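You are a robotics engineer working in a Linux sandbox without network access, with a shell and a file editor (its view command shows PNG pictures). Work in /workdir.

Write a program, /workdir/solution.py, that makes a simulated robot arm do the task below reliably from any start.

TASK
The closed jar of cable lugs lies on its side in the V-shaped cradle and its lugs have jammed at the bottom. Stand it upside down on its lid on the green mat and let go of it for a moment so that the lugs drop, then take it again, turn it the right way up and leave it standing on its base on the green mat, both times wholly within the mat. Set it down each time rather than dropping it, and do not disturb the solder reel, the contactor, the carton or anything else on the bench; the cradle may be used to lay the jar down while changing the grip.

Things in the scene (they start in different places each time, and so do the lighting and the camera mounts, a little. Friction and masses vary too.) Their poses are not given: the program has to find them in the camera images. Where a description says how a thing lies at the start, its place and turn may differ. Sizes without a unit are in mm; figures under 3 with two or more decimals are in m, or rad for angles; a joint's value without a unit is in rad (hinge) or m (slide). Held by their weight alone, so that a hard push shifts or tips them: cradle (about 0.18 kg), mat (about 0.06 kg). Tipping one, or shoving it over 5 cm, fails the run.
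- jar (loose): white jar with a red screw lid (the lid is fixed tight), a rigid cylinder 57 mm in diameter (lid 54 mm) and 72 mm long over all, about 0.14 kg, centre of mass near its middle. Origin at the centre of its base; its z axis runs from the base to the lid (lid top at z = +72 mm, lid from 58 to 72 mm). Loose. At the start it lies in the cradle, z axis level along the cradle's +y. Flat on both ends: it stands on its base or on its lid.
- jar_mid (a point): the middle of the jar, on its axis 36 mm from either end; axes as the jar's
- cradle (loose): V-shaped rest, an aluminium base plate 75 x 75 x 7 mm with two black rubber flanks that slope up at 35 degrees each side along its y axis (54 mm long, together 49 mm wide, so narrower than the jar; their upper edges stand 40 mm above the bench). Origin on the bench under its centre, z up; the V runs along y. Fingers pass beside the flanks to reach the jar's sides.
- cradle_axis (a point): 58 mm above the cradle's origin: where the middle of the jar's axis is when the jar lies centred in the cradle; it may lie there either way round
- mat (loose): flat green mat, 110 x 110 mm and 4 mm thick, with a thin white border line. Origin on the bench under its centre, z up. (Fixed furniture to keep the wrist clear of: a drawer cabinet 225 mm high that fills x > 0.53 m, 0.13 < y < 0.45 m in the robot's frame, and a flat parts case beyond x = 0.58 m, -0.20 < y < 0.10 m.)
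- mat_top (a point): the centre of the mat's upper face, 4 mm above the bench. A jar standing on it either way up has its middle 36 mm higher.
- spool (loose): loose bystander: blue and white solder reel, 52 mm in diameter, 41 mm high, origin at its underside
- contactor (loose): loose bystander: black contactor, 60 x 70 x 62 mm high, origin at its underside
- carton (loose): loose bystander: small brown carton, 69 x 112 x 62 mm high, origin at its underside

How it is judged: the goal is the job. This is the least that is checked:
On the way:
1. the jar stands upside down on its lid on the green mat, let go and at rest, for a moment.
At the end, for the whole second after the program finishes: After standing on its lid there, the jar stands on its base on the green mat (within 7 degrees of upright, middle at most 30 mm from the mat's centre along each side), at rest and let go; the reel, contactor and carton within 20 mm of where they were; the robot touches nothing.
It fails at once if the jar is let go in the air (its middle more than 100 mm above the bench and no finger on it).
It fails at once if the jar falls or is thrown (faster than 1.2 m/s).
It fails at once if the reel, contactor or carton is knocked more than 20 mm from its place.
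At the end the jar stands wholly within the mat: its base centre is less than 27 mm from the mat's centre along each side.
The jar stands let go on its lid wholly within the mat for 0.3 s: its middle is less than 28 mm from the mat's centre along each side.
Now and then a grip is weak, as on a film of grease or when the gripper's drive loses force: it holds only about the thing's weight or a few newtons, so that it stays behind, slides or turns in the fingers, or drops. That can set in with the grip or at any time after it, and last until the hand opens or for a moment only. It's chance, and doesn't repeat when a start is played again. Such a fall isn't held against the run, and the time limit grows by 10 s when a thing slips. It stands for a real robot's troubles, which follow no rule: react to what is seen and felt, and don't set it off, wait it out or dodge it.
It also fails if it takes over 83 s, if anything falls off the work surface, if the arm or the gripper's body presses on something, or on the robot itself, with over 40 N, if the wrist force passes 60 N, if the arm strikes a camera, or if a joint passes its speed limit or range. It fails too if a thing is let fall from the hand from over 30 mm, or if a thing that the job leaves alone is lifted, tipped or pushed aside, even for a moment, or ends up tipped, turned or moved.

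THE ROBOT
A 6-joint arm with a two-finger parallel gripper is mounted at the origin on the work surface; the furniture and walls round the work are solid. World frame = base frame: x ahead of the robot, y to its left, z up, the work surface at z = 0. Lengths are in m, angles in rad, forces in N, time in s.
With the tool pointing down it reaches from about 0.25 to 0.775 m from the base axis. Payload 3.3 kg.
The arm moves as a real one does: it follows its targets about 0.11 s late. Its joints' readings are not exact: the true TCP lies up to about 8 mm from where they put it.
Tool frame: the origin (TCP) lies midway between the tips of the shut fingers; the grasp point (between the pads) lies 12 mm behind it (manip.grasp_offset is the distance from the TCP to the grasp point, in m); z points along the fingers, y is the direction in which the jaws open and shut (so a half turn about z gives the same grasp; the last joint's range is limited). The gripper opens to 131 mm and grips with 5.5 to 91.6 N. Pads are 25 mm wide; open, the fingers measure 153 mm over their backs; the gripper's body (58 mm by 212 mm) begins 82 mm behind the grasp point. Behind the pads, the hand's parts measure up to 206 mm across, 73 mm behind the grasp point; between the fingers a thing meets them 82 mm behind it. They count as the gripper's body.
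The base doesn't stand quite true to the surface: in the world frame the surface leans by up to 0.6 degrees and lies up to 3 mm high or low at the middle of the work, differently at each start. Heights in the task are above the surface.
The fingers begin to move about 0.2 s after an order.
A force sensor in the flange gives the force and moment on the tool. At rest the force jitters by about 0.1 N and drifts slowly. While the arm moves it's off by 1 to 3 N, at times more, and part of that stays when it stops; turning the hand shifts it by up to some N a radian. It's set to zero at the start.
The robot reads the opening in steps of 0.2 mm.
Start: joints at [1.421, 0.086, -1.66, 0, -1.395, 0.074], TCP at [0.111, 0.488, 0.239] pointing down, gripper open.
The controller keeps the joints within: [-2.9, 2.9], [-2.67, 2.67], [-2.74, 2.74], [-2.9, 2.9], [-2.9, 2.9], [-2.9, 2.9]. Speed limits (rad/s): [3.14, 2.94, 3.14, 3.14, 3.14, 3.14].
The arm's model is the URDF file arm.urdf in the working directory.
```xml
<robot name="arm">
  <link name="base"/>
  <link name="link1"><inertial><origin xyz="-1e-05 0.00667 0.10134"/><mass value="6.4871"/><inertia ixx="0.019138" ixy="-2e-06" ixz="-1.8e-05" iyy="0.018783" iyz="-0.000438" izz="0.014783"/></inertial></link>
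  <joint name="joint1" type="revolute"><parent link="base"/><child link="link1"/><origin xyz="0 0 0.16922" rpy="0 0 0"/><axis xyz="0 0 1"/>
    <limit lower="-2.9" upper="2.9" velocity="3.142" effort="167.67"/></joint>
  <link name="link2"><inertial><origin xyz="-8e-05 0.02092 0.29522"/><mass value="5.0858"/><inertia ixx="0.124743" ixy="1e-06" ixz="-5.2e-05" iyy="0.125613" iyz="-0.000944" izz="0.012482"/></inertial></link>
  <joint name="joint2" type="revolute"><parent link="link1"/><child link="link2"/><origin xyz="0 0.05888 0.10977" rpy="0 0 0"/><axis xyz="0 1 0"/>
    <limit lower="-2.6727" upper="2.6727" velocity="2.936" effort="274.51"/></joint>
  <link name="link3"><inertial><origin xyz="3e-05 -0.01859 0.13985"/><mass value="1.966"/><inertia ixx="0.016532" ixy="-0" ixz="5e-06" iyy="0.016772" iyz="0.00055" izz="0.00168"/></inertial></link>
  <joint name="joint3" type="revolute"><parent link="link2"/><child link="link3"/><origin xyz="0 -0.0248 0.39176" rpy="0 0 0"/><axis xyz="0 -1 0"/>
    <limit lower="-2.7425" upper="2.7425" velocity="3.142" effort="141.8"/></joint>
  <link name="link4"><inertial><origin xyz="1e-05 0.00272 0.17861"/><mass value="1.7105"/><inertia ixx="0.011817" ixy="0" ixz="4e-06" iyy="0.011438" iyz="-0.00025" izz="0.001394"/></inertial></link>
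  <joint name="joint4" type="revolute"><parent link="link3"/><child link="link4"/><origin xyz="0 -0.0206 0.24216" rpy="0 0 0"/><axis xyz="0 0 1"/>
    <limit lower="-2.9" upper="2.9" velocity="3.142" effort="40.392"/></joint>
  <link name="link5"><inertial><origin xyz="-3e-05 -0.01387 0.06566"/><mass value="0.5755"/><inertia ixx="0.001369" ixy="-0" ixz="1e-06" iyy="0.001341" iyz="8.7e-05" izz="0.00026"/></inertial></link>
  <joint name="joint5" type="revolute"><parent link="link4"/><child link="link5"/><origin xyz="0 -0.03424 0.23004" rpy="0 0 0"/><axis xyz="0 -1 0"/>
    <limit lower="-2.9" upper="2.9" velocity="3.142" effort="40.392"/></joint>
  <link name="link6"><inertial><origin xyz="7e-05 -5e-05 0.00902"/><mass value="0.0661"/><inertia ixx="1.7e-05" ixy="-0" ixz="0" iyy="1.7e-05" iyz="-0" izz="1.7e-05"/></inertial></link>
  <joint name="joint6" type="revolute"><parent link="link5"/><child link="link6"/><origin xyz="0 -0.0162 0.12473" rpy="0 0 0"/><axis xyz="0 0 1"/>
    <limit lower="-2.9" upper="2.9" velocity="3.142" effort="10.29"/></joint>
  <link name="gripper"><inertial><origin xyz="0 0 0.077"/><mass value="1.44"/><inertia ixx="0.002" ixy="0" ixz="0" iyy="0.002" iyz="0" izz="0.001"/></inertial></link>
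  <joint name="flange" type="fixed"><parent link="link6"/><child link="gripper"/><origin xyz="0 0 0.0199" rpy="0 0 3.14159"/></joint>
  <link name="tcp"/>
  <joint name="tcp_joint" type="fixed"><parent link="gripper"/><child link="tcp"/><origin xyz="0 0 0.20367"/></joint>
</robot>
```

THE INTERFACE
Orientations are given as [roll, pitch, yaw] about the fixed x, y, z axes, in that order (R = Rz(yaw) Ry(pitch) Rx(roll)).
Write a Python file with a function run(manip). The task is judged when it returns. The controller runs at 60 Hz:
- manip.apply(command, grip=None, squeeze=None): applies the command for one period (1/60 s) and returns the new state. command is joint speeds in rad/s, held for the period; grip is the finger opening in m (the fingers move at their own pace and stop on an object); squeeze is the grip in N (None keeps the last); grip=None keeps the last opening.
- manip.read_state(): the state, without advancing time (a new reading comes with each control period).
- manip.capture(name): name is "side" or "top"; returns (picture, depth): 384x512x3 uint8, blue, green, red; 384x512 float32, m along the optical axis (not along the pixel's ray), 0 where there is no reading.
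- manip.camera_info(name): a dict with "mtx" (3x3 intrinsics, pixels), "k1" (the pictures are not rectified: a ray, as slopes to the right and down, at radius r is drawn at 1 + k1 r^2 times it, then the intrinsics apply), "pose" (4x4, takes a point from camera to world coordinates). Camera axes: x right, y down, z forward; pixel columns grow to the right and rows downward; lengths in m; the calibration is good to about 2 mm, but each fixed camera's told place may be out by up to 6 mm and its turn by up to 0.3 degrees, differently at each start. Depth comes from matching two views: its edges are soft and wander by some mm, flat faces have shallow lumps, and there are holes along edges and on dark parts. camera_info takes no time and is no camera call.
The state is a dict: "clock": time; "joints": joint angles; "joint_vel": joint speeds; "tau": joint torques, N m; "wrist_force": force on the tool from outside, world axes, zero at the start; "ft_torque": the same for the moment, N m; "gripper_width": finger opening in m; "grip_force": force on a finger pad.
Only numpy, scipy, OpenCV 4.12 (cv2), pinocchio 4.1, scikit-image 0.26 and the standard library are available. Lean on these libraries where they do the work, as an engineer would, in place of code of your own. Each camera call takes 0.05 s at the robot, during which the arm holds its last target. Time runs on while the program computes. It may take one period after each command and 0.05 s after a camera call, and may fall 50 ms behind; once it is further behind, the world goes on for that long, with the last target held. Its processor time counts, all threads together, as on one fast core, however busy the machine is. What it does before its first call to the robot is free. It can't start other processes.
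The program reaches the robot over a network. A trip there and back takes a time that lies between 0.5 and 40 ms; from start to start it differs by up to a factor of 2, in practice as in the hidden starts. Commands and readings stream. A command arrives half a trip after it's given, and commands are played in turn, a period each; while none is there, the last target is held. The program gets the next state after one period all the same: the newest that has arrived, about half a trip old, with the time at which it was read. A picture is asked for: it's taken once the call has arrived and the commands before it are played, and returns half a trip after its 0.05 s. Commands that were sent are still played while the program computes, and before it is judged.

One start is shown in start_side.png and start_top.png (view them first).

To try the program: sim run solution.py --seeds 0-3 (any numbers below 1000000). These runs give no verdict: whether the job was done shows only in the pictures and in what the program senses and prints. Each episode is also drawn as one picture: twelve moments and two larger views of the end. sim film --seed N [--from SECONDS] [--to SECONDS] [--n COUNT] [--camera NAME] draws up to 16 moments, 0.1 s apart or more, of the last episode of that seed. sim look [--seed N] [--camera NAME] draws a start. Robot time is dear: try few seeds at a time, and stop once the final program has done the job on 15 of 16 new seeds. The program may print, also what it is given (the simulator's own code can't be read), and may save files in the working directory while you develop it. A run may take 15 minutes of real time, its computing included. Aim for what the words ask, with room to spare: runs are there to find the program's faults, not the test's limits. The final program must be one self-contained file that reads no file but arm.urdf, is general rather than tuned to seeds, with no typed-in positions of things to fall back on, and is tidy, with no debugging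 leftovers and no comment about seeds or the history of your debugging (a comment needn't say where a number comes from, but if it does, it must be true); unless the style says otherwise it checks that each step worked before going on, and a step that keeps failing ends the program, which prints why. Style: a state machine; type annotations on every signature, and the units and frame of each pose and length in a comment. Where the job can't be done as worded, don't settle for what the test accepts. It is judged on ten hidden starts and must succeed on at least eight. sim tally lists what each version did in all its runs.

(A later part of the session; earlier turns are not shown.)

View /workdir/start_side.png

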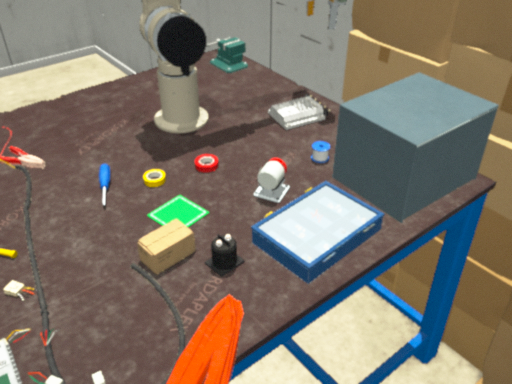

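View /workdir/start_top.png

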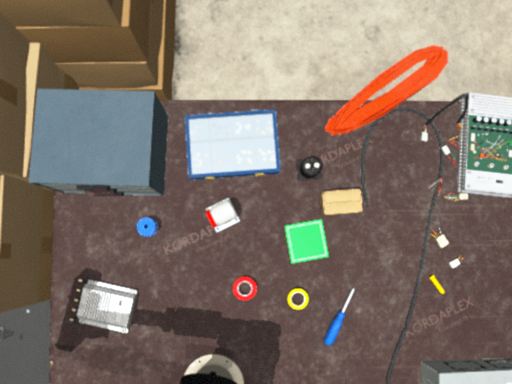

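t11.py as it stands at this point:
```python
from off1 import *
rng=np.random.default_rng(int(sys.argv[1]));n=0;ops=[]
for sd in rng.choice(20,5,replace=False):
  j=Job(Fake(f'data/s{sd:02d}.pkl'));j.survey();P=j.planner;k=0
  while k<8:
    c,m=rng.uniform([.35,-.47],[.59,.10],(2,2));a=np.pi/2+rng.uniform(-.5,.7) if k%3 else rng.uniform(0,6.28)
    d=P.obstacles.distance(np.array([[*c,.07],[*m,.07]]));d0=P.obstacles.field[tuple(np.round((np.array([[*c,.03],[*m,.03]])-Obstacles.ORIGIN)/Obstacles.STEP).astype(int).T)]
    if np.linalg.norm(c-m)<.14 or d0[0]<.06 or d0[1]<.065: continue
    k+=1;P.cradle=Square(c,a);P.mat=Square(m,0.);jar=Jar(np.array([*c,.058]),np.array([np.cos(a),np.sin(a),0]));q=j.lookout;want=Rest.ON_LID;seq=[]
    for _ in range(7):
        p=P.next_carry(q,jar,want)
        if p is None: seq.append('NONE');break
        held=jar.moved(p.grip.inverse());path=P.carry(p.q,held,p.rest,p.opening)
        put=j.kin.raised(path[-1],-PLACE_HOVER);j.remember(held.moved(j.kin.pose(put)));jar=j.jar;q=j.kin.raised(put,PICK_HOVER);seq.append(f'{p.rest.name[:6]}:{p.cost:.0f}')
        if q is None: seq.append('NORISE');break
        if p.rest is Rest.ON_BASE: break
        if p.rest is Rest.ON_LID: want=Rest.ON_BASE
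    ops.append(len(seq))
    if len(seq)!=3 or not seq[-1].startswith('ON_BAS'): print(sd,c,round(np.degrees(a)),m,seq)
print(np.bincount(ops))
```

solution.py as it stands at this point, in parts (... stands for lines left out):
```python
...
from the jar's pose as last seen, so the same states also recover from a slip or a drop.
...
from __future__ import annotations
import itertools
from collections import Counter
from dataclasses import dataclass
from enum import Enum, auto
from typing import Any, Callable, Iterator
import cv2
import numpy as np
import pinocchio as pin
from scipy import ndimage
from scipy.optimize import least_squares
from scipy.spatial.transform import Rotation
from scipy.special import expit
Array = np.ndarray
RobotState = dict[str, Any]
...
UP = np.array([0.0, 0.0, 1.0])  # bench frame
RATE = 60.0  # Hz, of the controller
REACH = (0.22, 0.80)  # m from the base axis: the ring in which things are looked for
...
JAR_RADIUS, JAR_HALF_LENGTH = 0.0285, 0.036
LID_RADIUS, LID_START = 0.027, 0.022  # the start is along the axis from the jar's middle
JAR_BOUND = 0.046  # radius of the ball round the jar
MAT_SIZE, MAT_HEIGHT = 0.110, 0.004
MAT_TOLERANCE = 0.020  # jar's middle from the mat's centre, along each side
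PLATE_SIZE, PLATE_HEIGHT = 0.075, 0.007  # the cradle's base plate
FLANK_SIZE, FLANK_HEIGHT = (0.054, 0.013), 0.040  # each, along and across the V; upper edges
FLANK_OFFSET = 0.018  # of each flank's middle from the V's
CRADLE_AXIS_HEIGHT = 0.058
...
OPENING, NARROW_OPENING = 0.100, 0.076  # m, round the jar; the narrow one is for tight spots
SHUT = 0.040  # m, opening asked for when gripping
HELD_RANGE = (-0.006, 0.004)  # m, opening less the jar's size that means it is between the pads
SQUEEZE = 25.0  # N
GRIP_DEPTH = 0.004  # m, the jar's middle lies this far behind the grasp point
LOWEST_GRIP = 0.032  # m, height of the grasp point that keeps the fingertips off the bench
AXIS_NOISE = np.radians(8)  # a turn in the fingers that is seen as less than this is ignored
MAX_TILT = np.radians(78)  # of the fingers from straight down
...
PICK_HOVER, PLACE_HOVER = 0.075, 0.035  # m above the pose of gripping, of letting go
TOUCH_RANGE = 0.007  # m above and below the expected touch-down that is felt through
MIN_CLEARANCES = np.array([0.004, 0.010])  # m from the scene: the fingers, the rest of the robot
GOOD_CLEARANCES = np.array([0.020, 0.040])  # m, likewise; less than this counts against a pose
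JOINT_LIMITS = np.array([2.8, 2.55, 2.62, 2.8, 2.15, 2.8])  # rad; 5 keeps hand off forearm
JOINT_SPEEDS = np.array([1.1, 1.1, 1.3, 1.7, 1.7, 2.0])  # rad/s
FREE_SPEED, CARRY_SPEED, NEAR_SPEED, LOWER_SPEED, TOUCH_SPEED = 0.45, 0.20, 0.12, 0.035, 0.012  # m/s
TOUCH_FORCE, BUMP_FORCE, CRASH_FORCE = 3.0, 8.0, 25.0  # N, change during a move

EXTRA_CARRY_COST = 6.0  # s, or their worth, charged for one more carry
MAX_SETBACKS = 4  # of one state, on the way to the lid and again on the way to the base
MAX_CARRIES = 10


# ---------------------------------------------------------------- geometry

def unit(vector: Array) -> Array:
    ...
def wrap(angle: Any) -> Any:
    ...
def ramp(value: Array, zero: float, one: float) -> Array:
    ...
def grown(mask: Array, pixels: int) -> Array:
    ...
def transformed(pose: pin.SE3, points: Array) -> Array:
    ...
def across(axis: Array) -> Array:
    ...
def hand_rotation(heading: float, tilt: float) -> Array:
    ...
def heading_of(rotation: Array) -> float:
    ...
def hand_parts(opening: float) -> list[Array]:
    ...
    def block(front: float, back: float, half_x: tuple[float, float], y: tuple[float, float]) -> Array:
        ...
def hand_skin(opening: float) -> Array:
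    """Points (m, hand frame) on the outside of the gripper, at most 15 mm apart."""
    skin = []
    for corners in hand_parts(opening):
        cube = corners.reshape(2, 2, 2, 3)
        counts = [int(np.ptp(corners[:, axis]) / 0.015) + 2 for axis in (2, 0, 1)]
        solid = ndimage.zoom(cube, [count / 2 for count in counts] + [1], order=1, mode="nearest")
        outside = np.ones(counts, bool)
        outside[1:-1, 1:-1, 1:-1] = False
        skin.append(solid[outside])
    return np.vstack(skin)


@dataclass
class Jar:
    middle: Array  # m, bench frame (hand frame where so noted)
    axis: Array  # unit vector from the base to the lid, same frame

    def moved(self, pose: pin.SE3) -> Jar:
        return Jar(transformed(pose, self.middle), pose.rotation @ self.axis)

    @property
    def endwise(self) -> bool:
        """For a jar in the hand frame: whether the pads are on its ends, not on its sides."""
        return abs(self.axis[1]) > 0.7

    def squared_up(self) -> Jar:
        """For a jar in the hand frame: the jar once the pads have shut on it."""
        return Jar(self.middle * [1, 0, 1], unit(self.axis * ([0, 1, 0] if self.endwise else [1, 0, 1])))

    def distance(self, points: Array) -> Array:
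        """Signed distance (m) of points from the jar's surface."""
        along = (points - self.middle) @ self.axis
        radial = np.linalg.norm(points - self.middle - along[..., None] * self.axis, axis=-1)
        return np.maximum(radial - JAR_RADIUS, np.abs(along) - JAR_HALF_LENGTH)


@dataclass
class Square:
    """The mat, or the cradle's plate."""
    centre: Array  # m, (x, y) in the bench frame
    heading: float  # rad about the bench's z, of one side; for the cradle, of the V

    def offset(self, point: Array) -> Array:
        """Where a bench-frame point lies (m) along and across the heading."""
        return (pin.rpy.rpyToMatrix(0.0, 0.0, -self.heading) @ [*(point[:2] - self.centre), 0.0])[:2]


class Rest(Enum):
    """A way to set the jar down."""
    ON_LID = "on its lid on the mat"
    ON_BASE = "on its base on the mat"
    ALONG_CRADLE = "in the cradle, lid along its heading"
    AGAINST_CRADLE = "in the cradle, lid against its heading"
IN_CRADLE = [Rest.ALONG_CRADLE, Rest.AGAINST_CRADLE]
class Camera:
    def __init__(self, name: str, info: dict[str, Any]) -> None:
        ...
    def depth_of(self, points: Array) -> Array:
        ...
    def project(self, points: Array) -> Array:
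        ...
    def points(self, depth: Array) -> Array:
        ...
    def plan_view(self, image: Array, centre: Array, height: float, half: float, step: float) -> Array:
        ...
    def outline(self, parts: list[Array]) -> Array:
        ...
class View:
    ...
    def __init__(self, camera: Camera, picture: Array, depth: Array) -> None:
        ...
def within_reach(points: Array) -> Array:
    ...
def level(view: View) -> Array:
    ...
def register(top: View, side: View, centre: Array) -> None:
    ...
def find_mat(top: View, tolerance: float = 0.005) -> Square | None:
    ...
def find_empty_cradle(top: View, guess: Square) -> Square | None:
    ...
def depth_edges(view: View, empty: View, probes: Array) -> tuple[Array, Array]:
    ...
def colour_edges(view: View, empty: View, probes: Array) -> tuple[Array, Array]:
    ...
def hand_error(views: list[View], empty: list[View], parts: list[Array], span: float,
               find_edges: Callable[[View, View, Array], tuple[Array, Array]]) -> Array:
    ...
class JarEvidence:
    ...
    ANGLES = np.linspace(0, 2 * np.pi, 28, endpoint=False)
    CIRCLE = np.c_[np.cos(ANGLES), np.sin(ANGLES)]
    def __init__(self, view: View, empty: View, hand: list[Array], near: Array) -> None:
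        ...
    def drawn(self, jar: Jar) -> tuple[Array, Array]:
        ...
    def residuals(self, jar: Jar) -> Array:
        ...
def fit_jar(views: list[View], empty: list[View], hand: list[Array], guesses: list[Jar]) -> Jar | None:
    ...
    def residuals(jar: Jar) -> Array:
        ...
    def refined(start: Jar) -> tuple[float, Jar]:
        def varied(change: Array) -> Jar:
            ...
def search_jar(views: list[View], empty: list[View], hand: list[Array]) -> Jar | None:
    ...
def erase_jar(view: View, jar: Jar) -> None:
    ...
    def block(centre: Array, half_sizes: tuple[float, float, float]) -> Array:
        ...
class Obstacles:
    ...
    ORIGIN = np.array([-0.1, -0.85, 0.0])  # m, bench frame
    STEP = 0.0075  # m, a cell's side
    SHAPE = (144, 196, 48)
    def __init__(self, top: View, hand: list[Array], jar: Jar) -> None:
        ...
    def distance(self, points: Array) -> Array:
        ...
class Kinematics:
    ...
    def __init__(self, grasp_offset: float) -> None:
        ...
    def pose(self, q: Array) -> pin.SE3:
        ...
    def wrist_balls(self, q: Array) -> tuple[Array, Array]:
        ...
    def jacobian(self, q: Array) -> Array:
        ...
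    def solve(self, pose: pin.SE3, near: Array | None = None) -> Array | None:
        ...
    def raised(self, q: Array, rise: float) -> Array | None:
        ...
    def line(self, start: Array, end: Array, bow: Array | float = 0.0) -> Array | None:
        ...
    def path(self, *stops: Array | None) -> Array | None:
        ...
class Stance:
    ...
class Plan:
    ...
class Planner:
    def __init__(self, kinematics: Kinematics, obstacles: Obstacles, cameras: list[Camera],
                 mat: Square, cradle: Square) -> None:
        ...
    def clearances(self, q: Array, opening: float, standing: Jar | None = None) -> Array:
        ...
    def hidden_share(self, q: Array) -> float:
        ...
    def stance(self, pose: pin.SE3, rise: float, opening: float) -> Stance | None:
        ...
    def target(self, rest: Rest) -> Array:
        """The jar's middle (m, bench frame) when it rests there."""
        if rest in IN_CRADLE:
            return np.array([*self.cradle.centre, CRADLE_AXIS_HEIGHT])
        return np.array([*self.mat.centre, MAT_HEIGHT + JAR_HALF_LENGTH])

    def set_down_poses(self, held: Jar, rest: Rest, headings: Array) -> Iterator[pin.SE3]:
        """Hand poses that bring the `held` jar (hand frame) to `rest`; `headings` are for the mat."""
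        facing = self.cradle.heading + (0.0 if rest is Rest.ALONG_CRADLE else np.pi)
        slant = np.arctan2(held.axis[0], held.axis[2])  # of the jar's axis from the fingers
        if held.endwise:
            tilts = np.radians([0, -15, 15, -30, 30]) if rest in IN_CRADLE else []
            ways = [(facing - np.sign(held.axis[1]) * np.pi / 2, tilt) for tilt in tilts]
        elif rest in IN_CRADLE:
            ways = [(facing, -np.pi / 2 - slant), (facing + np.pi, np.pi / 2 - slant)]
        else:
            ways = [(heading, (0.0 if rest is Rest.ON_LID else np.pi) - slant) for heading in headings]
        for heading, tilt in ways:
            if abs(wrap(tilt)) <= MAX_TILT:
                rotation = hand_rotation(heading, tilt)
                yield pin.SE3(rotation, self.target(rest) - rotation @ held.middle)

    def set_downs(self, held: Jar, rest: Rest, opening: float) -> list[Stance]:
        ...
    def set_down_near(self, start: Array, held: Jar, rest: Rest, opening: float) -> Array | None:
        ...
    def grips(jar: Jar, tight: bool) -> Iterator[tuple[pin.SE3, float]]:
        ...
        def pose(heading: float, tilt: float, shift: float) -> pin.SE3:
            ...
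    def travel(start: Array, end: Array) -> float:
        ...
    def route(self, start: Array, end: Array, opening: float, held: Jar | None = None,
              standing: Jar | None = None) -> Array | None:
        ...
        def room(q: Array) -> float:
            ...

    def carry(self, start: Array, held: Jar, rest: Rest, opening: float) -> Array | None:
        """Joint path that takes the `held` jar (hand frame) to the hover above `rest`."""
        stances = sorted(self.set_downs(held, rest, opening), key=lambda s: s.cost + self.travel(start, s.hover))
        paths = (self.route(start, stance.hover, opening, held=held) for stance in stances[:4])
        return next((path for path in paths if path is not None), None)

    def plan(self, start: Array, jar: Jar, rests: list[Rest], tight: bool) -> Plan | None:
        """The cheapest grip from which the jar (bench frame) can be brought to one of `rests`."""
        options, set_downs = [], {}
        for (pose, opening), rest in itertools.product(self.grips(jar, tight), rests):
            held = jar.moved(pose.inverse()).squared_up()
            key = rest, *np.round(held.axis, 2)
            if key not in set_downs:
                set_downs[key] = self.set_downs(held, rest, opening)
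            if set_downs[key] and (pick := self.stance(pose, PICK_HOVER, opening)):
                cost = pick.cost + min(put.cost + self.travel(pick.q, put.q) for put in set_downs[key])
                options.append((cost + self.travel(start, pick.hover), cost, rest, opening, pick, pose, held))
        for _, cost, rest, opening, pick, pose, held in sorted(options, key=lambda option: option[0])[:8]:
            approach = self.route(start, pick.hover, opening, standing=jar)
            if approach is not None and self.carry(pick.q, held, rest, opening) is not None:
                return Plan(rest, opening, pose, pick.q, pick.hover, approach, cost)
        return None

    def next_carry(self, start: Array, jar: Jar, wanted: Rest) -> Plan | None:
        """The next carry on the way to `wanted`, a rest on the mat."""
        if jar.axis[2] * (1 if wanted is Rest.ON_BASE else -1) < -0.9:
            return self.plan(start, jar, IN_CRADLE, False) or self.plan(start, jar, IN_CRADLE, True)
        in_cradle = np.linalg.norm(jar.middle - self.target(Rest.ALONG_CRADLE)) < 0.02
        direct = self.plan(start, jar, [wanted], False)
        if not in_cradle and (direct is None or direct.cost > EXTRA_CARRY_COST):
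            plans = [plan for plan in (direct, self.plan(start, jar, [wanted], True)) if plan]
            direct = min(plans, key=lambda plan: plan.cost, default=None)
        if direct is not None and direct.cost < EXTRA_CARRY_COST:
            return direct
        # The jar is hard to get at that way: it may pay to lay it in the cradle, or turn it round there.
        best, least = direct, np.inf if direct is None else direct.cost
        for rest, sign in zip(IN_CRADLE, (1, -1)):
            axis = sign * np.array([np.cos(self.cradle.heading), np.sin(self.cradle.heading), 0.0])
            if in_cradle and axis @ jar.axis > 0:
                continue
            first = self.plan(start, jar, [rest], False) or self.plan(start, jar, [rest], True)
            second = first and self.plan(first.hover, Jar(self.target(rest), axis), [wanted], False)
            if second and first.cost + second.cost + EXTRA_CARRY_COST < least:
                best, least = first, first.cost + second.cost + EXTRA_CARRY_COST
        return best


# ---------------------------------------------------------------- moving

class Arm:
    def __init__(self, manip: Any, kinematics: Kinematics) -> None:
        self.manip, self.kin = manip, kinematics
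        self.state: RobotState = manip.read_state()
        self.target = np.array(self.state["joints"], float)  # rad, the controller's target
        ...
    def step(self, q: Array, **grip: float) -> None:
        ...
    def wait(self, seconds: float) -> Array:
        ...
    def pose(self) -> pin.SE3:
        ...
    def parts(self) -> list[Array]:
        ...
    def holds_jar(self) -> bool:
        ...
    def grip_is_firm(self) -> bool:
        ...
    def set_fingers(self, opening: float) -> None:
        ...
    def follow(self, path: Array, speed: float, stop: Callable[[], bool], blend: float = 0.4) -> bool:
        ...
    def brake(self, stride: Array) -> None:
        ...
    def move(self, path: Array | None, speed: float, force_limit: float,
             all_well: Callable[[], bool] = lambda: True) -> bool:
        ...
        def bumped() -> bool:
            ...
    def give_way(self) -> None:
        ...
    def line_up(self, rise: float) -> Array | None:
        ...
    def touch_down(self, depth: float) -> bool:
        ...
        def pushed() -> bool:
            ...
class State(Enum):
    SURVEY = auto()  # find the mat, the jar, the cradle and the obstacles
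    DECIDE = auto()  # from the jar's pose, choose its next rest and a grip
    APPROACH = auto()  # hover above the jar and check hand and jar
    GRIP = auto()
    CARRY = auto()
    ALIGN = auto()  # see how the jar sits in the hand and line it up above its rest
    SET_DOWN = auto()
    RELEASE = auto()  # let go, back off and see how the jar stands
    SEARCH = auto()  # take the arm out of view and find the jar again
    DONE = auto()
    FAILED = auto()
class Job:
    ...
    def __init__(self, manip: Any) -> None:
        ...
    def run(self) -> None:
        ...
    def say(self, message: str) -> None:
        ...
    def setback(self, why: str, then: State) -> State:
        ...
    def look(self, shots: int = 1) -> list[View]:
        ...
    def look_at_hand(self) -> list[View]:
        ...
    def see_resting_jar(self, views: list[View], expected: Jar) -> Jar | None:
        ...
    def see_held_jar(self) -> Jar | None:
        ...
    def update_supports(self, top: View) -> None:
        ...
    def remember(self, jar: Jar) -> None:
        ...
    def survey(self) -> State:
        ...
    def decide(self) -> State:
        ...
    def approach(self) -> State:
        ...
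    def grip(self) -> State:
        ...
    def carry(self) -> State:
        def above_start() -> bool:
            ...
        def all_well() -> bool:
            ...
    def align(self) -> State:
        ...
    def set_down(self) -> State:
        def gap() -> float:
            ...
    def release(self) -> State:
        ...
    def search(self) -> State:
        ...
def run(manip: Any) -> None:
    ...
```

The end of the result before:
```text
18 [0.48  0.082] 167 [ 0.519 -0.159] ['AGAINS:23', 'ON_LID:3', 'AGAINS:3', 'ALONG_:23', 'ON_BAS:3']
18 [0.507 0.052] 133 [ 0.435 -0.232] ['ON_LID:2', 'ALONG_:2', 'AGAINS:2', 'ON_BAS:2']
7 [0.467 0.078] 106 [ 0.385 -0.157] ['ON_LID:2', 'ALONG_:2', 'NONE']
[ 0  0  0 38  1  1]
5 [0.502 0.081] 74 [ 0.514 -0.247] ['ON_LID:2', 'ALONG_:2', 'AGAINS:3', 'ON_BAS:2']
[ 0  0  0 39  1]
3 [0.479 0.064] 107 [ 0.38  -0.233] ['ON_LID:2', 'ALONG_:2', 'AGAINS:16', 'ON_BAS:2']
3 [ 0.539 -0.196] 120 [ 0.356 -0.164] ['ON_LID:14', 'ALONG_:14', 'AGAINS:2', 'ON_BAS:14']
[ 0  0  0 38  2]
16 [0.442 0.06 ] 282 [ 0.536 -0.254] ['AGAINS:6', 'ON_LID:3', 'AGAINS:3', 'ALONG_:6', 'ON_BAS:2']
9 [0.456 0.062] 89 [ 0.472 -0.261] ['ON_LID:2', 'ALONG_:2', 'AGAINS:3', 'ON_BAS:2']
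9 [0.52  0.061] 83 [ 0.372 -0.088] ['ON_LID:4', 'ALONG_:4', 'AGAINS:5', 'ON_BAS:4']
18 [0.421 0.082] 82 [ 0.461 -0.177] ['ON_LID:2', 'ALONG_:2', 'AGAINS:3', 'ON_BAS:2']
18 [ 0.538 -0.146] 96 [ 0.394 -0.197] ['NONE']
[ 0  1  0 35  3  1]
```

```bash
cd /workdir; python3 - <<'E'
exec(open('ed.py').read())
rep('''    ALONG_CRADLE = "in''','''    ON_SIDE = "on its side on the mat"
    ALONG_CRADLE = "in''')
rep('''        return np.array([*self.mat.centre, MAT_HEIGHT + JAR_HALF_LENGTH])''','''        return np.array([*self.mat.centre, MAT_HEIGHT + (JAR_RADIUS if rest is Rest.ON_SIDE else JAR_HALF_LENGTH)])''')
rep('''            ways = [(heading, (0.0 if rest is Rest.ON_LID else np.pi) - slant) for heading in headings]''','''            turn = {Rest.ON_LID: 0.0, Rest.ON_BASE: np.pi, Rest.ON_SIDE: np.copysign(np.pi / 2, slant)}[rest]
            ways = [(heading, turn - slant) for heading in headings]''')
rep("    def plan(self, start: Array, jar: Jar, rests: list[Rest], tight: bool)","    def cheapest(self, start: Array, jar: Jar, rests: list[Rest], tight: bool)")
rep("cost = pick.cost + min(","cost = TIGHT_GRIP_COST * tight + pick.cost + min(")
between("    def next_carry","# ---------------------------------------------------------------- moving",'''    def plan(self, start: Array, jar: Jar, rests: list[Rest]) -> Plan | None:
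        """Like `cheapest`, trying the grips for tight spots only if the usual ones are poor."""
        usual = self.cheapest(start, jar, rests, tight=False)
        if usual is not None and usual.cost < EXTRA_CARRY_COST + TIGHT_GRIP_COST:
            return usual
        plans = [plan for plan in (usual, self.cheapest(start, jar, rests, tight=True)) if plan is not None]
        return min(plans, key=lambda plan: plan.cost, default=None)

    def next_carry(self, start: Array, jar: Jar, wanted: Rest) -> Plan | None:
        """The next carry on the way to `wanted`, which is on the lid or on the base."""
        if jar.axis[2] * (1 if wanted is Rest.ON_BASE else -1) < -0.9:
            best = self.plan(start, jar, IN_CRADLE)
        else:
            best = self.plan(start, jar, [wanted])
            if best is None or best.cost > EXTRA_CARRY_COST:
                best = self.via_cradle(start, jar, wanted, np.inf if best is None else best.cost) or best
        return best or self.plan(start, jar, [Rest.ON_SIDE])

    def via_cradle(self, start: Array, jar: Jar, wanted: Rest, to_beat: float) -> Plan | None:
        """For a jar that is hard to get at: the carry that lays it in the cradle, or turns it round
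        there, if that and the carry on to `wanted` cost less than `to_beat`."""
        best = None
        along = np.array([np.cos(self.cradle.heading), np.sin(self.cradle.heading), 0.0])
        for rest, axis in zip(IN_CRADLE, (along, -along)):
            if axis @ jar.axis > 0 and np.linalg.norm(jar.middle - self.target(rest)) < 0.02:
                continue
            first = self.plan(start, jar, [rest])
            second = first and self.plan(first.hover, Jar(self.target(rest), axis), [wanted])
            if second and first.cost + second.cost + EXTRA_CARRY_COST < to_beat:
                best, to_beat = first, first.cost + second.cost + EXTRA_CARRY_COST
        return best


''')
rep("EXTRA_CARRY_COST = 6.0  # s, or their worth, charged for one more carry","EXTRA_CARRY_COST, TIGHT_GRIP_COST = 6.0, 2.0  # s, or their worth, added to a plan that needs one")
save()
E
export OMP_NUM_THREADS=1 OPENBLAS_NUM_THREADS=1; for i in 1 2 3 4; do python3 t11.py $i > t11_$i.log 2>&1 & done; wait; cat t11_?.log; cat -n solution.py | sed -n '1,140p;690,1000p'; awk 'length>120' solution.py
```

```text
18 [0.48  0.082] 167 [ 0.519 -0.159] ['AGAINS:5', 'ON_LID:3', 'AGAINS:3', 'ALONG_:5', 'ON_BAS:3']
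18 [0.507 0.052] 133 [ 0.435 -0.232] ['ON_LID:2', 'ALONG_:2', 'AGAINS:4', 'ON_BAS:2']
7 [0.467 0.078] 106 [ 0.385 -0.157] ['ON_LID:2', 'ALONG_:2', 'ON_SID:4', 'ON_BAS:2']
[ 0  0  0 37  2  1]
5 [0.502 0.081] 74 [ 0.514 -0.247] ['ON_LID:2', 'ALONG_:2', 'AGAINS:3', 'ON_BAS:2']
[ 0  0  0 39  1]
3 [0.479 0.064] 107 [ 0.38  -0.233] ['ON_LID:2', 'ALONG_:2', 'AGAINS:16', 'ON_BAS:2']
[ 0  0  0 39  1]
16 [0.442 0.06 ] 282 [ 0.536 -0.254] ['AGAINS:6', 'ON_LID:3', 'AGAINS:3', 'ALONG_:6', 'ON_BAS:2']
[ 0  0  0 39  0  1]
     1	"""Stand a jar on its lid on the mat, then on its base.
     2	
     3	The hand takes the jar across its sides at a slant, so one carry turns it a quarter turn:
     4	cradle -> on its lid on the mat -> cradle -> on its base on the mat. Each carry is chosen
     5	from the jar's pose as last seen, so the same states also recover from a slip or a drop.
     6	
     7	Units are m, rad, s and N unless a comment says otherwise. Frames:
     8	  bench  the robot's base frame as the top camera sees it, levelled so that the bench is z = 0
     9	  hand   origin at the grasp point, z along the fingers, y along the jaws' travel
    10	  image  (column, row) in pixels
    11	"""
    12	from __future__ import annotations
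    13	
    14	import itertools
    15	from collections import Counter
    16	from dataclasses import dataclass
    17	from enum import Enum, auto
    18	from typing import Any, Callable, Iterator
    19	
    20	import cv2
    21	import numpy as np
    22	import pinocchio as pin
    23	from scipy import ndimage
    24	from scipy.optimize import least_squares
    25	from scipy.spatial.transform import Rotation
    26	from scipy.special import expit
    27	
    28	Array = np.ndarray
    29	RobotState = dict[str, Any]
    30	cv2.setNumThreads(1)
    31	
    32	UP = np.array([0.0, 0.0, 1.0])  # bench frame
    33	RATE = 60.0  # Hz, of the controller
    34	REACH = (0.22, 0.80)  # m from the base axis: the ring in which things are looked for
    35	
    36	# The things, m.
    37	JAR_RADIUS, JAR_HALF_LENGTH = 0.0285, 0.036
    38	LID_RADIUS, LID_START = 0.027, 0.022  # the start is along the axis from the jar's middle
    39	JAR_BOUND = 0.046  # radius of the ball round the jar
    40	MAT_SIZE, MAT_HEIGHT = 0.110, 0.004
    41	MAT_TOLERANCE = 0.020  # jar's middle from the mat's centre, along each side
    42	PLATE_SIZE, PLATE_HEIGHT = 0.075, 0.007  # the cradle's base plate
    43	FLANK_SIZE, FLANK_HEIGHT = (0.054, 0.013), 0.040  # each, along and across the V; upper edges
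    44	FLANK_OFFSET = 0.018  # of each flank's middle from the V's
    45	CRADLE_AXIS_HEIGHT = 0.058
    46	
    47	# The grip.
    48	OPENING, NARROW_OPENING = 0.100, 0.076  # m, round the jar; the narrow one is for tight spots
    49	SHUT = 0.040  # m, opening asked for when gripping
    50	HELD_RANGE = (-0.006, 0.004)  # m, opening less the jar's size that means it is between the pads
    51	SQUEEZE = 25.0  # N
    52	GRIP_DEPTH = 0.004  # m, the jar's middle lies this far behind the grasp point
    53	LOWEST_GRIP = 0.032  # m, height of the grasp point that keeps the fingertips off the bench
    54	AXIS_NOISE = np.radians(8)  # a turn in the fingers that is seen as less than this is ignored
    55	MAX_TILT = np.radians(78)  # of the fingers from straight down
    56	
    57	# The moves.
    58	PICK_HOVER, PLACE_HOVER = 0.075, 0.035  # m above the pose of gripping, of letting go
    59	TOUCH_RANGE = 0.007  # m above and below the expected touch-down that is felt through
    60	MIN_CLEARANCES = np.array([0.004, 0.010])  # m from the scene: the fingers, the rest of the robot
    61	GOOD_CLEARANCES = np.array([0.020, 0.040])  # m, likewise; less than this counts against a pose
    62	JOINT_LIMITS = np.array([2.8, 2.55, 2.62, 2.8, 2.15, 2.8])  # rad; 5 keeps hand off forearm
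    63	JOINT_SPEEDS = np.array([1.1, 1.1, 1.3, 1.7, 1.7, 2.0])  # rad/s
    64	FREE_SPEED, CARRY_SPEED, NEAR_SPEED, LOWER_SPEED, TOUCH_SPEED = 0.45, 0.20, 0.12, 0.035, 0.012  # m/s
    65	TOUCH_FORCE, BUMP_FORCE, CRASH_FORCE = 3.0, 8.0, 25.0  # N, change during a move
    66	
    67	EXTRA_CARRY_COST, TIGHT_GRIP_COST = 6.0, 2.0  # s, or their worth, added to a plan that needs one
    68	MAX_SETBACKS = 4  # of one state, on the way to the lid and again on the way to the base
    69	MAX_CARRIES = 10
    70	
    71	
    72	# ---------------------------------------------------------------- geometry
    73	
    74	def unit(vector: Array) -> Array:
    75	    return vector / np.linalg.norm(vector)
    76	
    77	
    78	def wrap(angle: Any) -> Any:
    79	    return (angle + np.pi) % (2 * np.pi) - np.pi
    80	
    81	
    82	def ramp(value: Array, zero: float, one: float) -> Array:
    83	    return np.clip((value - zero) / (one - zero), 0.0, 1.0)
    84	
    85	
    86	def grown(mask: Array, pixels: int) -> Array:
    87	    disc = cv2.getStructuringElement(cv2.MORPH_ELLIPSE, (2 * pixels + 1,) * 2)
    88	    return cv2.dilate(mask.astype(np.uint8), disc) > 0
    89	
    90	
    91	def transformed(pose: pin.SE3, points: Array) -> Array:
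    92	    return points @ pose.rotation.T + pose.translation
    93	
    94	
    95	def across(axis: Array) -> Array:
    96	    """Two unit vectors (rows) square to `axis` and to each other."""
    97	    first = unit(np.cross(axis, np.eye(3)[np.argmin(np.abs(axis))]))
    98	    return np.array([first, np.cross(axis, first)])
    99	
   100	
   101	def hand_rotation(heading: float, tilt: float) -> Array:
   102	    """Hand -> bench: jaws level, fingers `tilt` from straight down in the plane of `heading`."""
   103	    return pin.rpy.rpyToMatrix(0.0, np.pi + tilt, heading)
   104	
   105	
   106	def heading_of(rotation: Array) -> float:
   107	    """The inverse of `hand_rotation`, for the heading (rad)."""
   108	    return float(np.arctan2(-rotation[0, 1], rotation[1, 1]))
   109	
   110	
   111	def hand_parts(opening: float) -> list[Array]:
   112	    """The corners (m, hand frame) of the gripper's body, its fingers and their carriers."""
   113	    def block(front: float, back: float, half_x: tuple[float, float], y: tuple[float, float]) -> Array:
   114	        return np.array([(sign * half, side, z) for z, half in zip((front, back), half_x)
   115	                         for sign in (-1, 1) for side in y])
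   116	
   117	    parts = [block(-0.082, -0.192, (0.024, 0.029), (-0.105, 0.105))]
   118	    for sign in (-1, 1):
   119	        pad = sign * opening / 2
   120	        parts.append(block(0.0115, -0.073, (0.0125, 0.0125), (pad, pad + sign * 0.011)))
   121	        parts.append(block(-0.073, -0.082, (0.018, 0.018), (pad, pad + sign * 0.0375)))
   122	    return parts
   123	
   124	
   125	def hand_skin(opening: float) -> Array:
   126	    """Points (m, hand frame) on the outside of the gripper, at most 15 mm apart."""
   127	    skin = []
   128	    for corners in hand_parts(opening):
   129	        cube = corners.reshape(2, 2, 2, 3)
   130	        counts = [int(np.ptp(corners[:, axis]) / 0.015) + 2 for axis in (2, 0, 1)]
   131	        solid = ndimage.zoom(cube, [count / 2 for count in counts] + [1], order=1, mode="nearest")
   132	        outside = np.ones(counts, bool)
   133	        outside[1:-1, 1:-1, 1:-1] = False
   134	        skin.append(solid[outside])
   135	    return np.vstack(skin)
   136	
   137	
   138	@dataclass
   139	class Jar:
   140	    middle: Array  # m, bench frame (hand frame where so noted)
   690	            rotation = hand_rotation(heading, tilt)
   691	            point = jar.middle + shift * jar.axis + GRIP_DEPTH * rotation[:, 2]
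   692	            return pin.SE3(rotation, np.array([*point[:2], max(point[2], LOWEST_GRIP)]))
   693	
   694	        standing = abs(jar.axis[2]) > 0.99
   695	        along = np.arctan2(jar.axis[1], jar.axis[0]) + np.array([0, np.pi])
   696	        headings = np.radians(np.arange(0, 360, 22.5)) if standing else along
   697	        shifts = (0.0, -0.012, -0.022, 0.010) if tight and not standing else (0.0,)  # m, towards the lid
   698	        for way in itertools.product(headings, np.radians([0, *range(-75, 76, 10)]), shifts):
   699	            yield pose(*way), NARROW_OPENING if tight else OPENING
   700	        if tight and abs(jar.axis[2]) < 0.1:
   701	            for heading, tilt in itertools.product(along + np.pi / 2, np.radians([0, -15, 15, -30, 30])):
   702	                yield pose(heading, tilt, 0.0), OPENING
   703	
   704	    @staticmethod
   705	    def travel(start: Array, end: Array) -> float:
   706	        """Least time (s) between two joint vectors."""
   707	        return float((np.abs(end - start) / JOINT_SPEEDS).max())
   708	
   709	    def route(self, start: Array, end: Array, opening: float, held: Jar | None = None,
   710	              standing: Jar | None = None) -> Array | None:
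   711	        """The lowest clear joint path up, across and down, with a `held` jar (hand frame) or
   712	        past a `standing` one (bench frame)."""
   713	        def room(q: Array) -> float:
   714	            least = self.clearances(q, opening, standing).min()
   715	            if held is None:
   716	                return least
   717	            middle = transformed(self.kin.pose(q), held.middle)
   718	            return min(least, self.obstacles.distance(middle[None])[0] - JAR_BOUND + 0.005)
   719	
   720	        places = np.array([self.kin.pose(q).translation for q in (start, end)])
   721	        outwards = unit(places.sum(0) * [1, 1, 0])
   722	        for cruise in (0.105, 0.125, 0.15, 0.2, 0.27):  # m, height of the grasp point
   723	            tops = [self.kin.raised(q, max(0.0, cruise - height)) for q, height in zip((start, end), places[:, 2])]
   724	            up, down = self.kin.path(start, tops[0]), self.kin.path(tops[1], end)
   725	            if up is None or down is None:
   726	                continue
   727	            needed = np.clip(min(room(tops[0]), room(tops[1])) - 0.002, 0.012, 0.022)
   728	            for bow in (0.0, 0.06, -0.06, 0.12):  # m, away from the robot
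   729	                crossing = self.kin.line(*tops, bow * outwards)
   730	                if crossing is not None and all(room(q) > needed for q in crossing):
   731	                    return np.vstack([up, crossing, down])
   732	        return None
   733	
   734	    def carry(self, start: Array, held: Jar, rest: Rest, opening: float) -> Array | None:
   735	        """Joint path that takes the `held` jar (hand frame) to the hover above `rest`."""
   736	        stances = sorted(self.set_downs(held, rest, opening), key=lambda s: s.cost + self.travel(start, s.hover))
   737	        paths = (self.route(start, stance.hover, opening, held=held) for stance in stances[:4])
   738	        return next((path for path in paths if path is not None), None)
   739	
   740	    def cheapest(self, start: Array, jar: Jar, rests: list[Rest], tight: bool) -> Plan | None:
   741	        """The cheapest grip from which the jar (bench frame) can be brought to one of `rests`."""
   742	        options, set_downs = [], {}
   743	        for (pose, opening), rest in itertools.product(self.grips(jar, tight), rests):
   744	            held = jar.moved(pose.inverse()).squared_up()
   745	            key = rest, *np.round(held.axis, 2)
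   746	            if key not in set_downs:
   747	                set_downs[key] = self.set_downs(held, rest, opening)
   748	            if set_downs[key] and (pick := self.stance(pose, PICK_HOVER, opening)):
   749	                cost = TIGHT_GRIP_COST * tight + pick.cost + min(put.cost + self.travel(pick.q, put.q) for put in set_downs[key])
   750	                options.append((cost + self.travel(start, pick.hover), cost, rest, opening, pick, pose, held))
   751	        for _, cost, rest, opening, pick, pose, held in sorted(options, key=lambda option: option[0])[:8]:
   752	            approach = self.route(start, pick.hover, opening, standing=jar)
   753	            if approach is not None and self.carry(pick.q, held, rest, opening) is not None:
   754	                return Plan(rest, opening, pose, pick.q, pick.hover, approach, cost)
   755	        return None
   756	
   757	    def plan(self, start: Array, jar: Jar, rests: list[Rest]) -> Plan | None:
   758	        """Like `cheapest`, trying the grips for tight spots only if the usual ones are poor."""
   759	        usual = self.cheapest(start, jar, rests, tight=False)
   760	        if usual is not None and usual.cost < EXTRA_CARRY_COST + TIGHT_GRIP_COST:
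   761	            return usual
   762	        plans = [plan for plan in (usual, self.cheapest(start, jar, rests, tight=True)) if plan is not None]
   763	        return min(plans, key=lambda plan: plan.cost, default=None)
   764	
   765	    def next_carry(self, start: Array, jar: Jar, wanted: Rest) -> Plan | None:
   766	        """The next carry on the way to `wanted`, which is on the lid or on the base."""
   767	        if jar.axis[2] * (1 if wanted is Rest.ON_BASE else -1) < -0.9:
   768	            best = self.plan(start, jar, IN_CRADLE)
   769	        else:
   770	            best = self.plan(start, jar, [wanted])
   771	            if best is None or best.cost > EXTRA_CARRY_COST:
   772	                best = self.via_cradle(start, jar, wanted, np.inf if best is None else best.cost) or best
   773	        return best or self.plan(start, jar, [Rest.ON_SIDE])
   774	
   775	    def via_cradle(self, start: Array, jar: Jar, wanted: Rest, to_beat: float) -> Plan | None:
   776	        """For a jar that is hard to get at: the carry that lays it in the cradle, or turns it round
   777	        there, if that and the carry on to `wanted` cost less than `to_beat`."""
   778	        best = None
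   779	        along = np.array([np.cos(self.cradle.heading), np.sin(self.cradle.heading), 0.0])
   780	        for rest, axis in zip(IN_CRADLE, (along, -along)):
   781	            if axis @ jar.axis > 0 and np.linalg.norm(jar.middle - self.target(rest)) < 0.02:
   782	                continue
   783	            first = self.plan(start, jar, [rest])
   784	            second = first and self.plan(first.hover, Jar(self.target(rest), axis), [wanted])
   785	            if second and first.cost + second.cost + EXTRA_CARRY_COST < to_beat:
   786	                best, to_beat = first, first.cost + second.cost + EXTRA_CARRY_COST
   787	        return best
   788	
   789	
   790	# ---------------------------------------------------------------- moving
   791	
   792	class Arm:
   793	    def __init__(self, manip: Any, kinematics: Kinematics) -> None:
   794	        self.manip, self.kin = manip, kinematics
   795	        self.state: RobotState = manip.read_state()
   796	        self.target = np.array(self.state["joints"], float)  # rad, the controller's target
   797	        self.jar_width = 2 * JAR_RADIUS  # m, between the pads in the present grip
   798	
   799	    def step(self, q: Array, **grip: float) -> None:
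   800	        self.state = self.manip.apply((q - self.target) * RATE, **grip)
   801	        self.target = q
   802	
   803	    def wait(self, seconds: float) -> Array:
   804	        """Hold still; returns the mean wrist force (N, bench axes) of the last 0.1 s."""
   805	        forces = []
   806	        for _ in range(round(seconds * RATE)):
   807	            self.step(self.target)
   808	            forces.append(self.state["wrist_force"])
   809	        return np.mean(forces[-6:], 0)
   810	
   811	    def pose(self) -> pin.SE3:
   812	        """Hand -> bench, from the joints' readings."""
   813	        return self.kin.pose(np.array(self.state["joints"]))
   814	
   815	    def parts(self) -> list[Array]:
   816	        """Corners (m, bench frame) of the gripper's parts."""
   817	        return [transformed(self.pose(), part) for part in hand_parts(self.state["gripper_width"])]
   818	
   819	    def holds_jar(self) -> bool:
   820	        return HELD_RANGE[0] < self.state["gripper_width"] - self.jar_width < HELD_RANGE[1]
   821	
   822	    def grip_is_firm(self) -> bool:
   823	        return self.holds_jar() and self.state["grip_force"] > 0.75 * SQUEEZE
   824	
   825	    def set_fingers(self, opening: float) -> None:
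   826	        """Send the fingers towards `opening` (m) and wait until they stop."""
   827	        self.step(self.target, grip=opening, squeeze=SQUEEZE)
   828	        self.wait(0.3)
   829	        for _ in range(15):
   830	            before = self.state["gripper_width"]
   831	            self.wait(0.1)
   832	            if abs(self.state["gripper_width"] - before) < 0.0005:
   833	                break
   834	
   835	    def follow(self, path: Array, speed: float, stop: Callable[[], bool], blend: float = 0.4) -> bool:
   836	        """Run along a joint path at up to `speed` (m/s), smoothed over `blend` s.
   837	        Returns False if `stop` ended the move."""
   838	        places = np.array([self.kin.pose(q).translation for q in path])
   839	        spans = np.maximum(np.linalg.norm(np.diff(places, axis=0), axis=1) / speed,
   840	                           (np.abs(np.diff(path, axis=0)) / JOINT_SPEEDS).max(1))
   841	        times = np.r_[0.0, np.cumsum(spans + 1e-6)]
   842	        window = np.hanning(round(blend * RATE) + 2)[1:-1]
   843	        ticks = np.arange(1 - len(window), times[-1] * RATE + len(window)) / RATE
   844	        samples = np.stack([np.convolve(np.interp(ticks, times, joint), window / window.sum(), "valid")
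   845	                            for joint in path.T], 1)
   846	        for q in samples:
   847	            stride = q - self.target
   848	            self.step(q)
   849	            if stop():
   850	                self.brake(stride)
   851	                return False
   852	        return True
   853	
   854	    def brake(self, stride: Array) -> None:
   855	        """Come to a stop from `stride` rad a period, within 12 rad/s^2."""
   856	        count = int(np.abs(stride).max() * RATE ** 2 / 12)
   857	        for left in range(count, 0, -1):
   858	            self.step(self.target + stride * left / (count + 1))
   859	
   860	    def move(self, path: Array | None, speed: float, force_limit: float,
   861	             all_well: Callable[[], bool] = lambda: True) -> bool:
   862	        """Follow `path` at up to `speed` (m/s) and settle. Returns False if there is no path, or
   863	        if it stops early: when the wrist force changes by `force_limit` (N) or `all_well` fails."""
   864	        def bumped() -> bool:
   865	            return bool(np.linalg.norm(self.state["wrist_force"] - force) > force_limit)
   866	
   867	        if path is None:
   868	            return False
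   869	        force = np.array(self.state["wrist_force"])
   870	        arrived = self.follow(path, speed, lambda: bumped() or not all_well())
   871	        if not arrived and bumped():
   872	            self.give_way()
   873	        self.wait(0.2)
   874	        return arrived
   875	
   876	    def give_way(self) -> None:
   877	        """Take the target back to where the arm is, so that it presses no harder."""
   878	        for q in np.linspace(self.target, self.state["joints"], 7)[1:]:
   879	            self.step(q)
   880	
   881	    def line_up(self, rise: float) -> Array | None:
   882	        """Joint path that takes the hand straight up by `rise` (m)."""
   883	        return self.kin.path(self.target, self.kin.raised(self.target, rise))
   884	
   885	    def touch_down(self, depth: float) -> bool:
   886	        """Creep down by at most `depth` (m); returns whether something pushed back."""
   887	        def pushed() -> bool:
   888	            lifts.append(self.state["wrist_force"][2] - force[2])
   889	            return bool(np.mean(lifts[-3:]) > TOUCH_FORCE)
   890	
   891	        path = self.line_up(-depth)
   892	        if path is None:
   893	            return False
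   894	        force, lifts = self.wait(0.12), [0.0, 0.0]
   895	        if self.follow(path, TOUCH_SPEED, pushed, blend=0.15):
   896	            return False
   897	        lasting = self.wait(0.1)[2] - force[2] > TOUCH_FORCE  # the sensor is also off for moments in motion
   898	        self.give_way()
   899	        return bool(lasting)
   900	
   901	
   902	# ---------------------------------------------------------------- the job
   903	
   904	class State(Enum):
   905	    SURVEY = auto()  # find the mat, the jar, the cradle and the obstacles
   906	    DECIDE = auto()  # from the jar's pose, choose its next rest and a grip
   907	    APPROACH = auto()  # hover above the jar and check hand and jar
   908	    GRIP = auto()
   909	    CARRY = auto()
   910	    ALIGN = auto()  # see how the jar sits in the hand and line it up above its rest
   911	    SET_DOWN = auto()
   912	    RELEASE = auto()  # let go, back off and see how the jar stands
   913	    SEARCH = auto()  # take the arm out of view and find the jar again
   914	    DONE = auto()
   915	    FAILED = auto()
   916	
   917	
   918	class Job:
   919	    empty: list[View]  # the scene at the start, without the arm
   920	    planner: Planner
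   921	    plan: Plan
   922	    rest: Rest  # where the jar is being taken
   923	    jar: Jar  # bench frame, as last seen at rest
   924	    held: Jar  # hand frame
   925	
   926	    def __init__(self, manip: Any) -> None:
   927	        self.manip = manip
   928	        self.kin = Kinematics(manip.grasp_offset)
   929	        self.cameras = [Camera(name, manip.camera_info(name)) for name in ("top", "side")]
   930	        self.arm = Arm(manip, self.kin)
   931	        self.lookout = self.arm.target  # rad, joints that keep the arm out of the pictures
   932	        self.stood_on_lid = False
   933	        self.carries = 0
   934	        self.setbacks: Counter[State] = Counter()
   935	        self.state = State.SURVEY
   936	
   937	    def run(self) -> None:
   938	        handlers = {State.SURVEY: self.survey, State.DECIDE: self.decide, State.APPROACH: self.approach,
   939	                    State.GRIP: self.grip, State.CARRY: self.carry, State.ALIGN: self.align,
   940	                    State.SET_DOWN: self.set_down, State.RELEASE: self.release, State.SEARCH: self.search}
   941	        while self.state in handlers:
   942	            self.state = handlers[self.state]()
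   943	
   944	    def say(self, message: str) -> None:
   945	        print(f"{self.manip.read_state()['clock']:5.1f} s  {self.state.name}: {message}")
   946	
   947	    def setback(self, why: str, then: State) -> State:
   948	        self.setbacks[self.state] += 1
   949	        if self.setbacks[self.state] > MAX_SETBACKS:
   950	            self.say(f"giving up, this step keeps failing: {why}")
   951	            return State.FAILED
   952	        self.say(why)
   953	        return then
   954	
   955	    def look(self, shots: int = 1) -> list[View]:
   956	        """Both cameras' views; depth and colour are averaged over `shots` pictures."""
   957	        views = []
   958	        for camera in self.cameras:
   959	            pictures, depths = zip(*(self.manip.capture(camera.name) for _ in range(shots)))
   960	            depth = np.sum(depths, 0) / np.maximum(np.count_nonzero(depths, 0), 1)
   961	            views.append(View(camera, np.mean(pictures, 0), depth.astype(np.float32)))
   962	        return views
   963	
   964	    def look_at_hand(self) -> list[View]:
   965	        """Take views, and correct the kinematics by where they show the hand."""
   966	        views = self.look()
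   967	        for span, find_edges in ((7.0, depth_edges), (2.5, colour_edges), (1.75, colour_edges)):
   968	            self.kin.offset = self.kin.offset + hand_error(views, self.empty, self.arm.parts(), span, find_edges)
   969	        return views
   970	
   971	    def see_resting_jar(self, views: list[View], expected: Jar) -> Jar | None:
   972	        return fit_jar(views, self.empty, self.arm.parts(), [expected])
   973	
   974	    def see_held_jar(self) -> Jar | None:
   975	        """The jar in the hand frame. It may have slid, or turned about the jaws' axis."""
   976	        views, pose = self.look_at_hand(), self.arm.pose()
   977	        turns = Rotation.from_rotvec(np.outer(np.radians([0, -20, 20, -45, 45, -90, 90, 180]), [0, 1, 0]))
   978	        middle = transformed(pose, self.held.middle)
   979	        guesses = [Jar(middle - slide * UP, pose.rotation @ axis)
   980	                   for slide in (0.0, 0.01, 0.02, 0.03) for axis in turns.apply(self.held.axis)]
   981	        jar = fit_jar(views, self.empty, self.arm.parts(), guesses)
   982	        if jar is None:
   983	            return None
   984	        seen = jar.moved(pose.inverse())
   985	        # The pads centre the jar, so any sideways offset is error, of the hand's fit as much as the jar's.
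   986	        return Jar(seen.middle * [1, 0.5, 1], seen.squared_up().axis)
   987	
   988	    def update_supports(self, top: View) -> None:
   989	        """Follow the mat and the cradle, which are loose, as far as they show."""
   990	        self.planner.mat = find_mat(top) or self.planner.mat
   991	        cradle = self.planner.cradle
   992	        along, aside = cradle.offset(self.jar.middle)
   993	        if np.hypot(along, aside) > 0.065:
   994	            self.planner.cradle = find_empty_cradle(top, cradle) or cradle
   995	        elif self.jar.axis[2] == 0 and abs(self.jar.middle[2] - CRADLE_AXIS_HEIGHT) < 0.004:
   996	            # The jar hides the cradle, but lies along its V.
   997	            axis = self.jar.axis[:2]
   998	            lying = Square(self.jar.middle[:2] + (cradle.centre - self.jar.middle[:2]) @ axis * axis,
   999	                           np.arctan2(axis[1], axis[0]))
  1000	            if abs(aside) > 0.003 or abs(np.sin(lying.heading - cradle.heading)) > 0.12:
        self.shaded_white = ramp(least / bench, 0.8, 1.0) * ramp(least / most, 0.8, 0.86) * ramp(red / green, 1.12, 1.06)
            jar = fit_jar(views, empty, hand, [Jar(surface - depth * UP, axis) for depth in (0.024, 0.034) for axis in axes])
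    on_cradle = view.camera.outline([block(foot + PLATE_HEIGHT / 2 * UP, (PLATE_SIZE / 2, PLATE_SIZE / 2, PLATE_HEIGHT / 2)),
        return np.array([gaps[finger].min(), min(gaps[~finger].min(), (self.obstacles.distance(centres) - radii).min())])
                cost = TIGHT_GRIP_COST * tight + pick.cost + min(put.cost + self.travel(pick.q, put.q) for put in set_downs[key])
```

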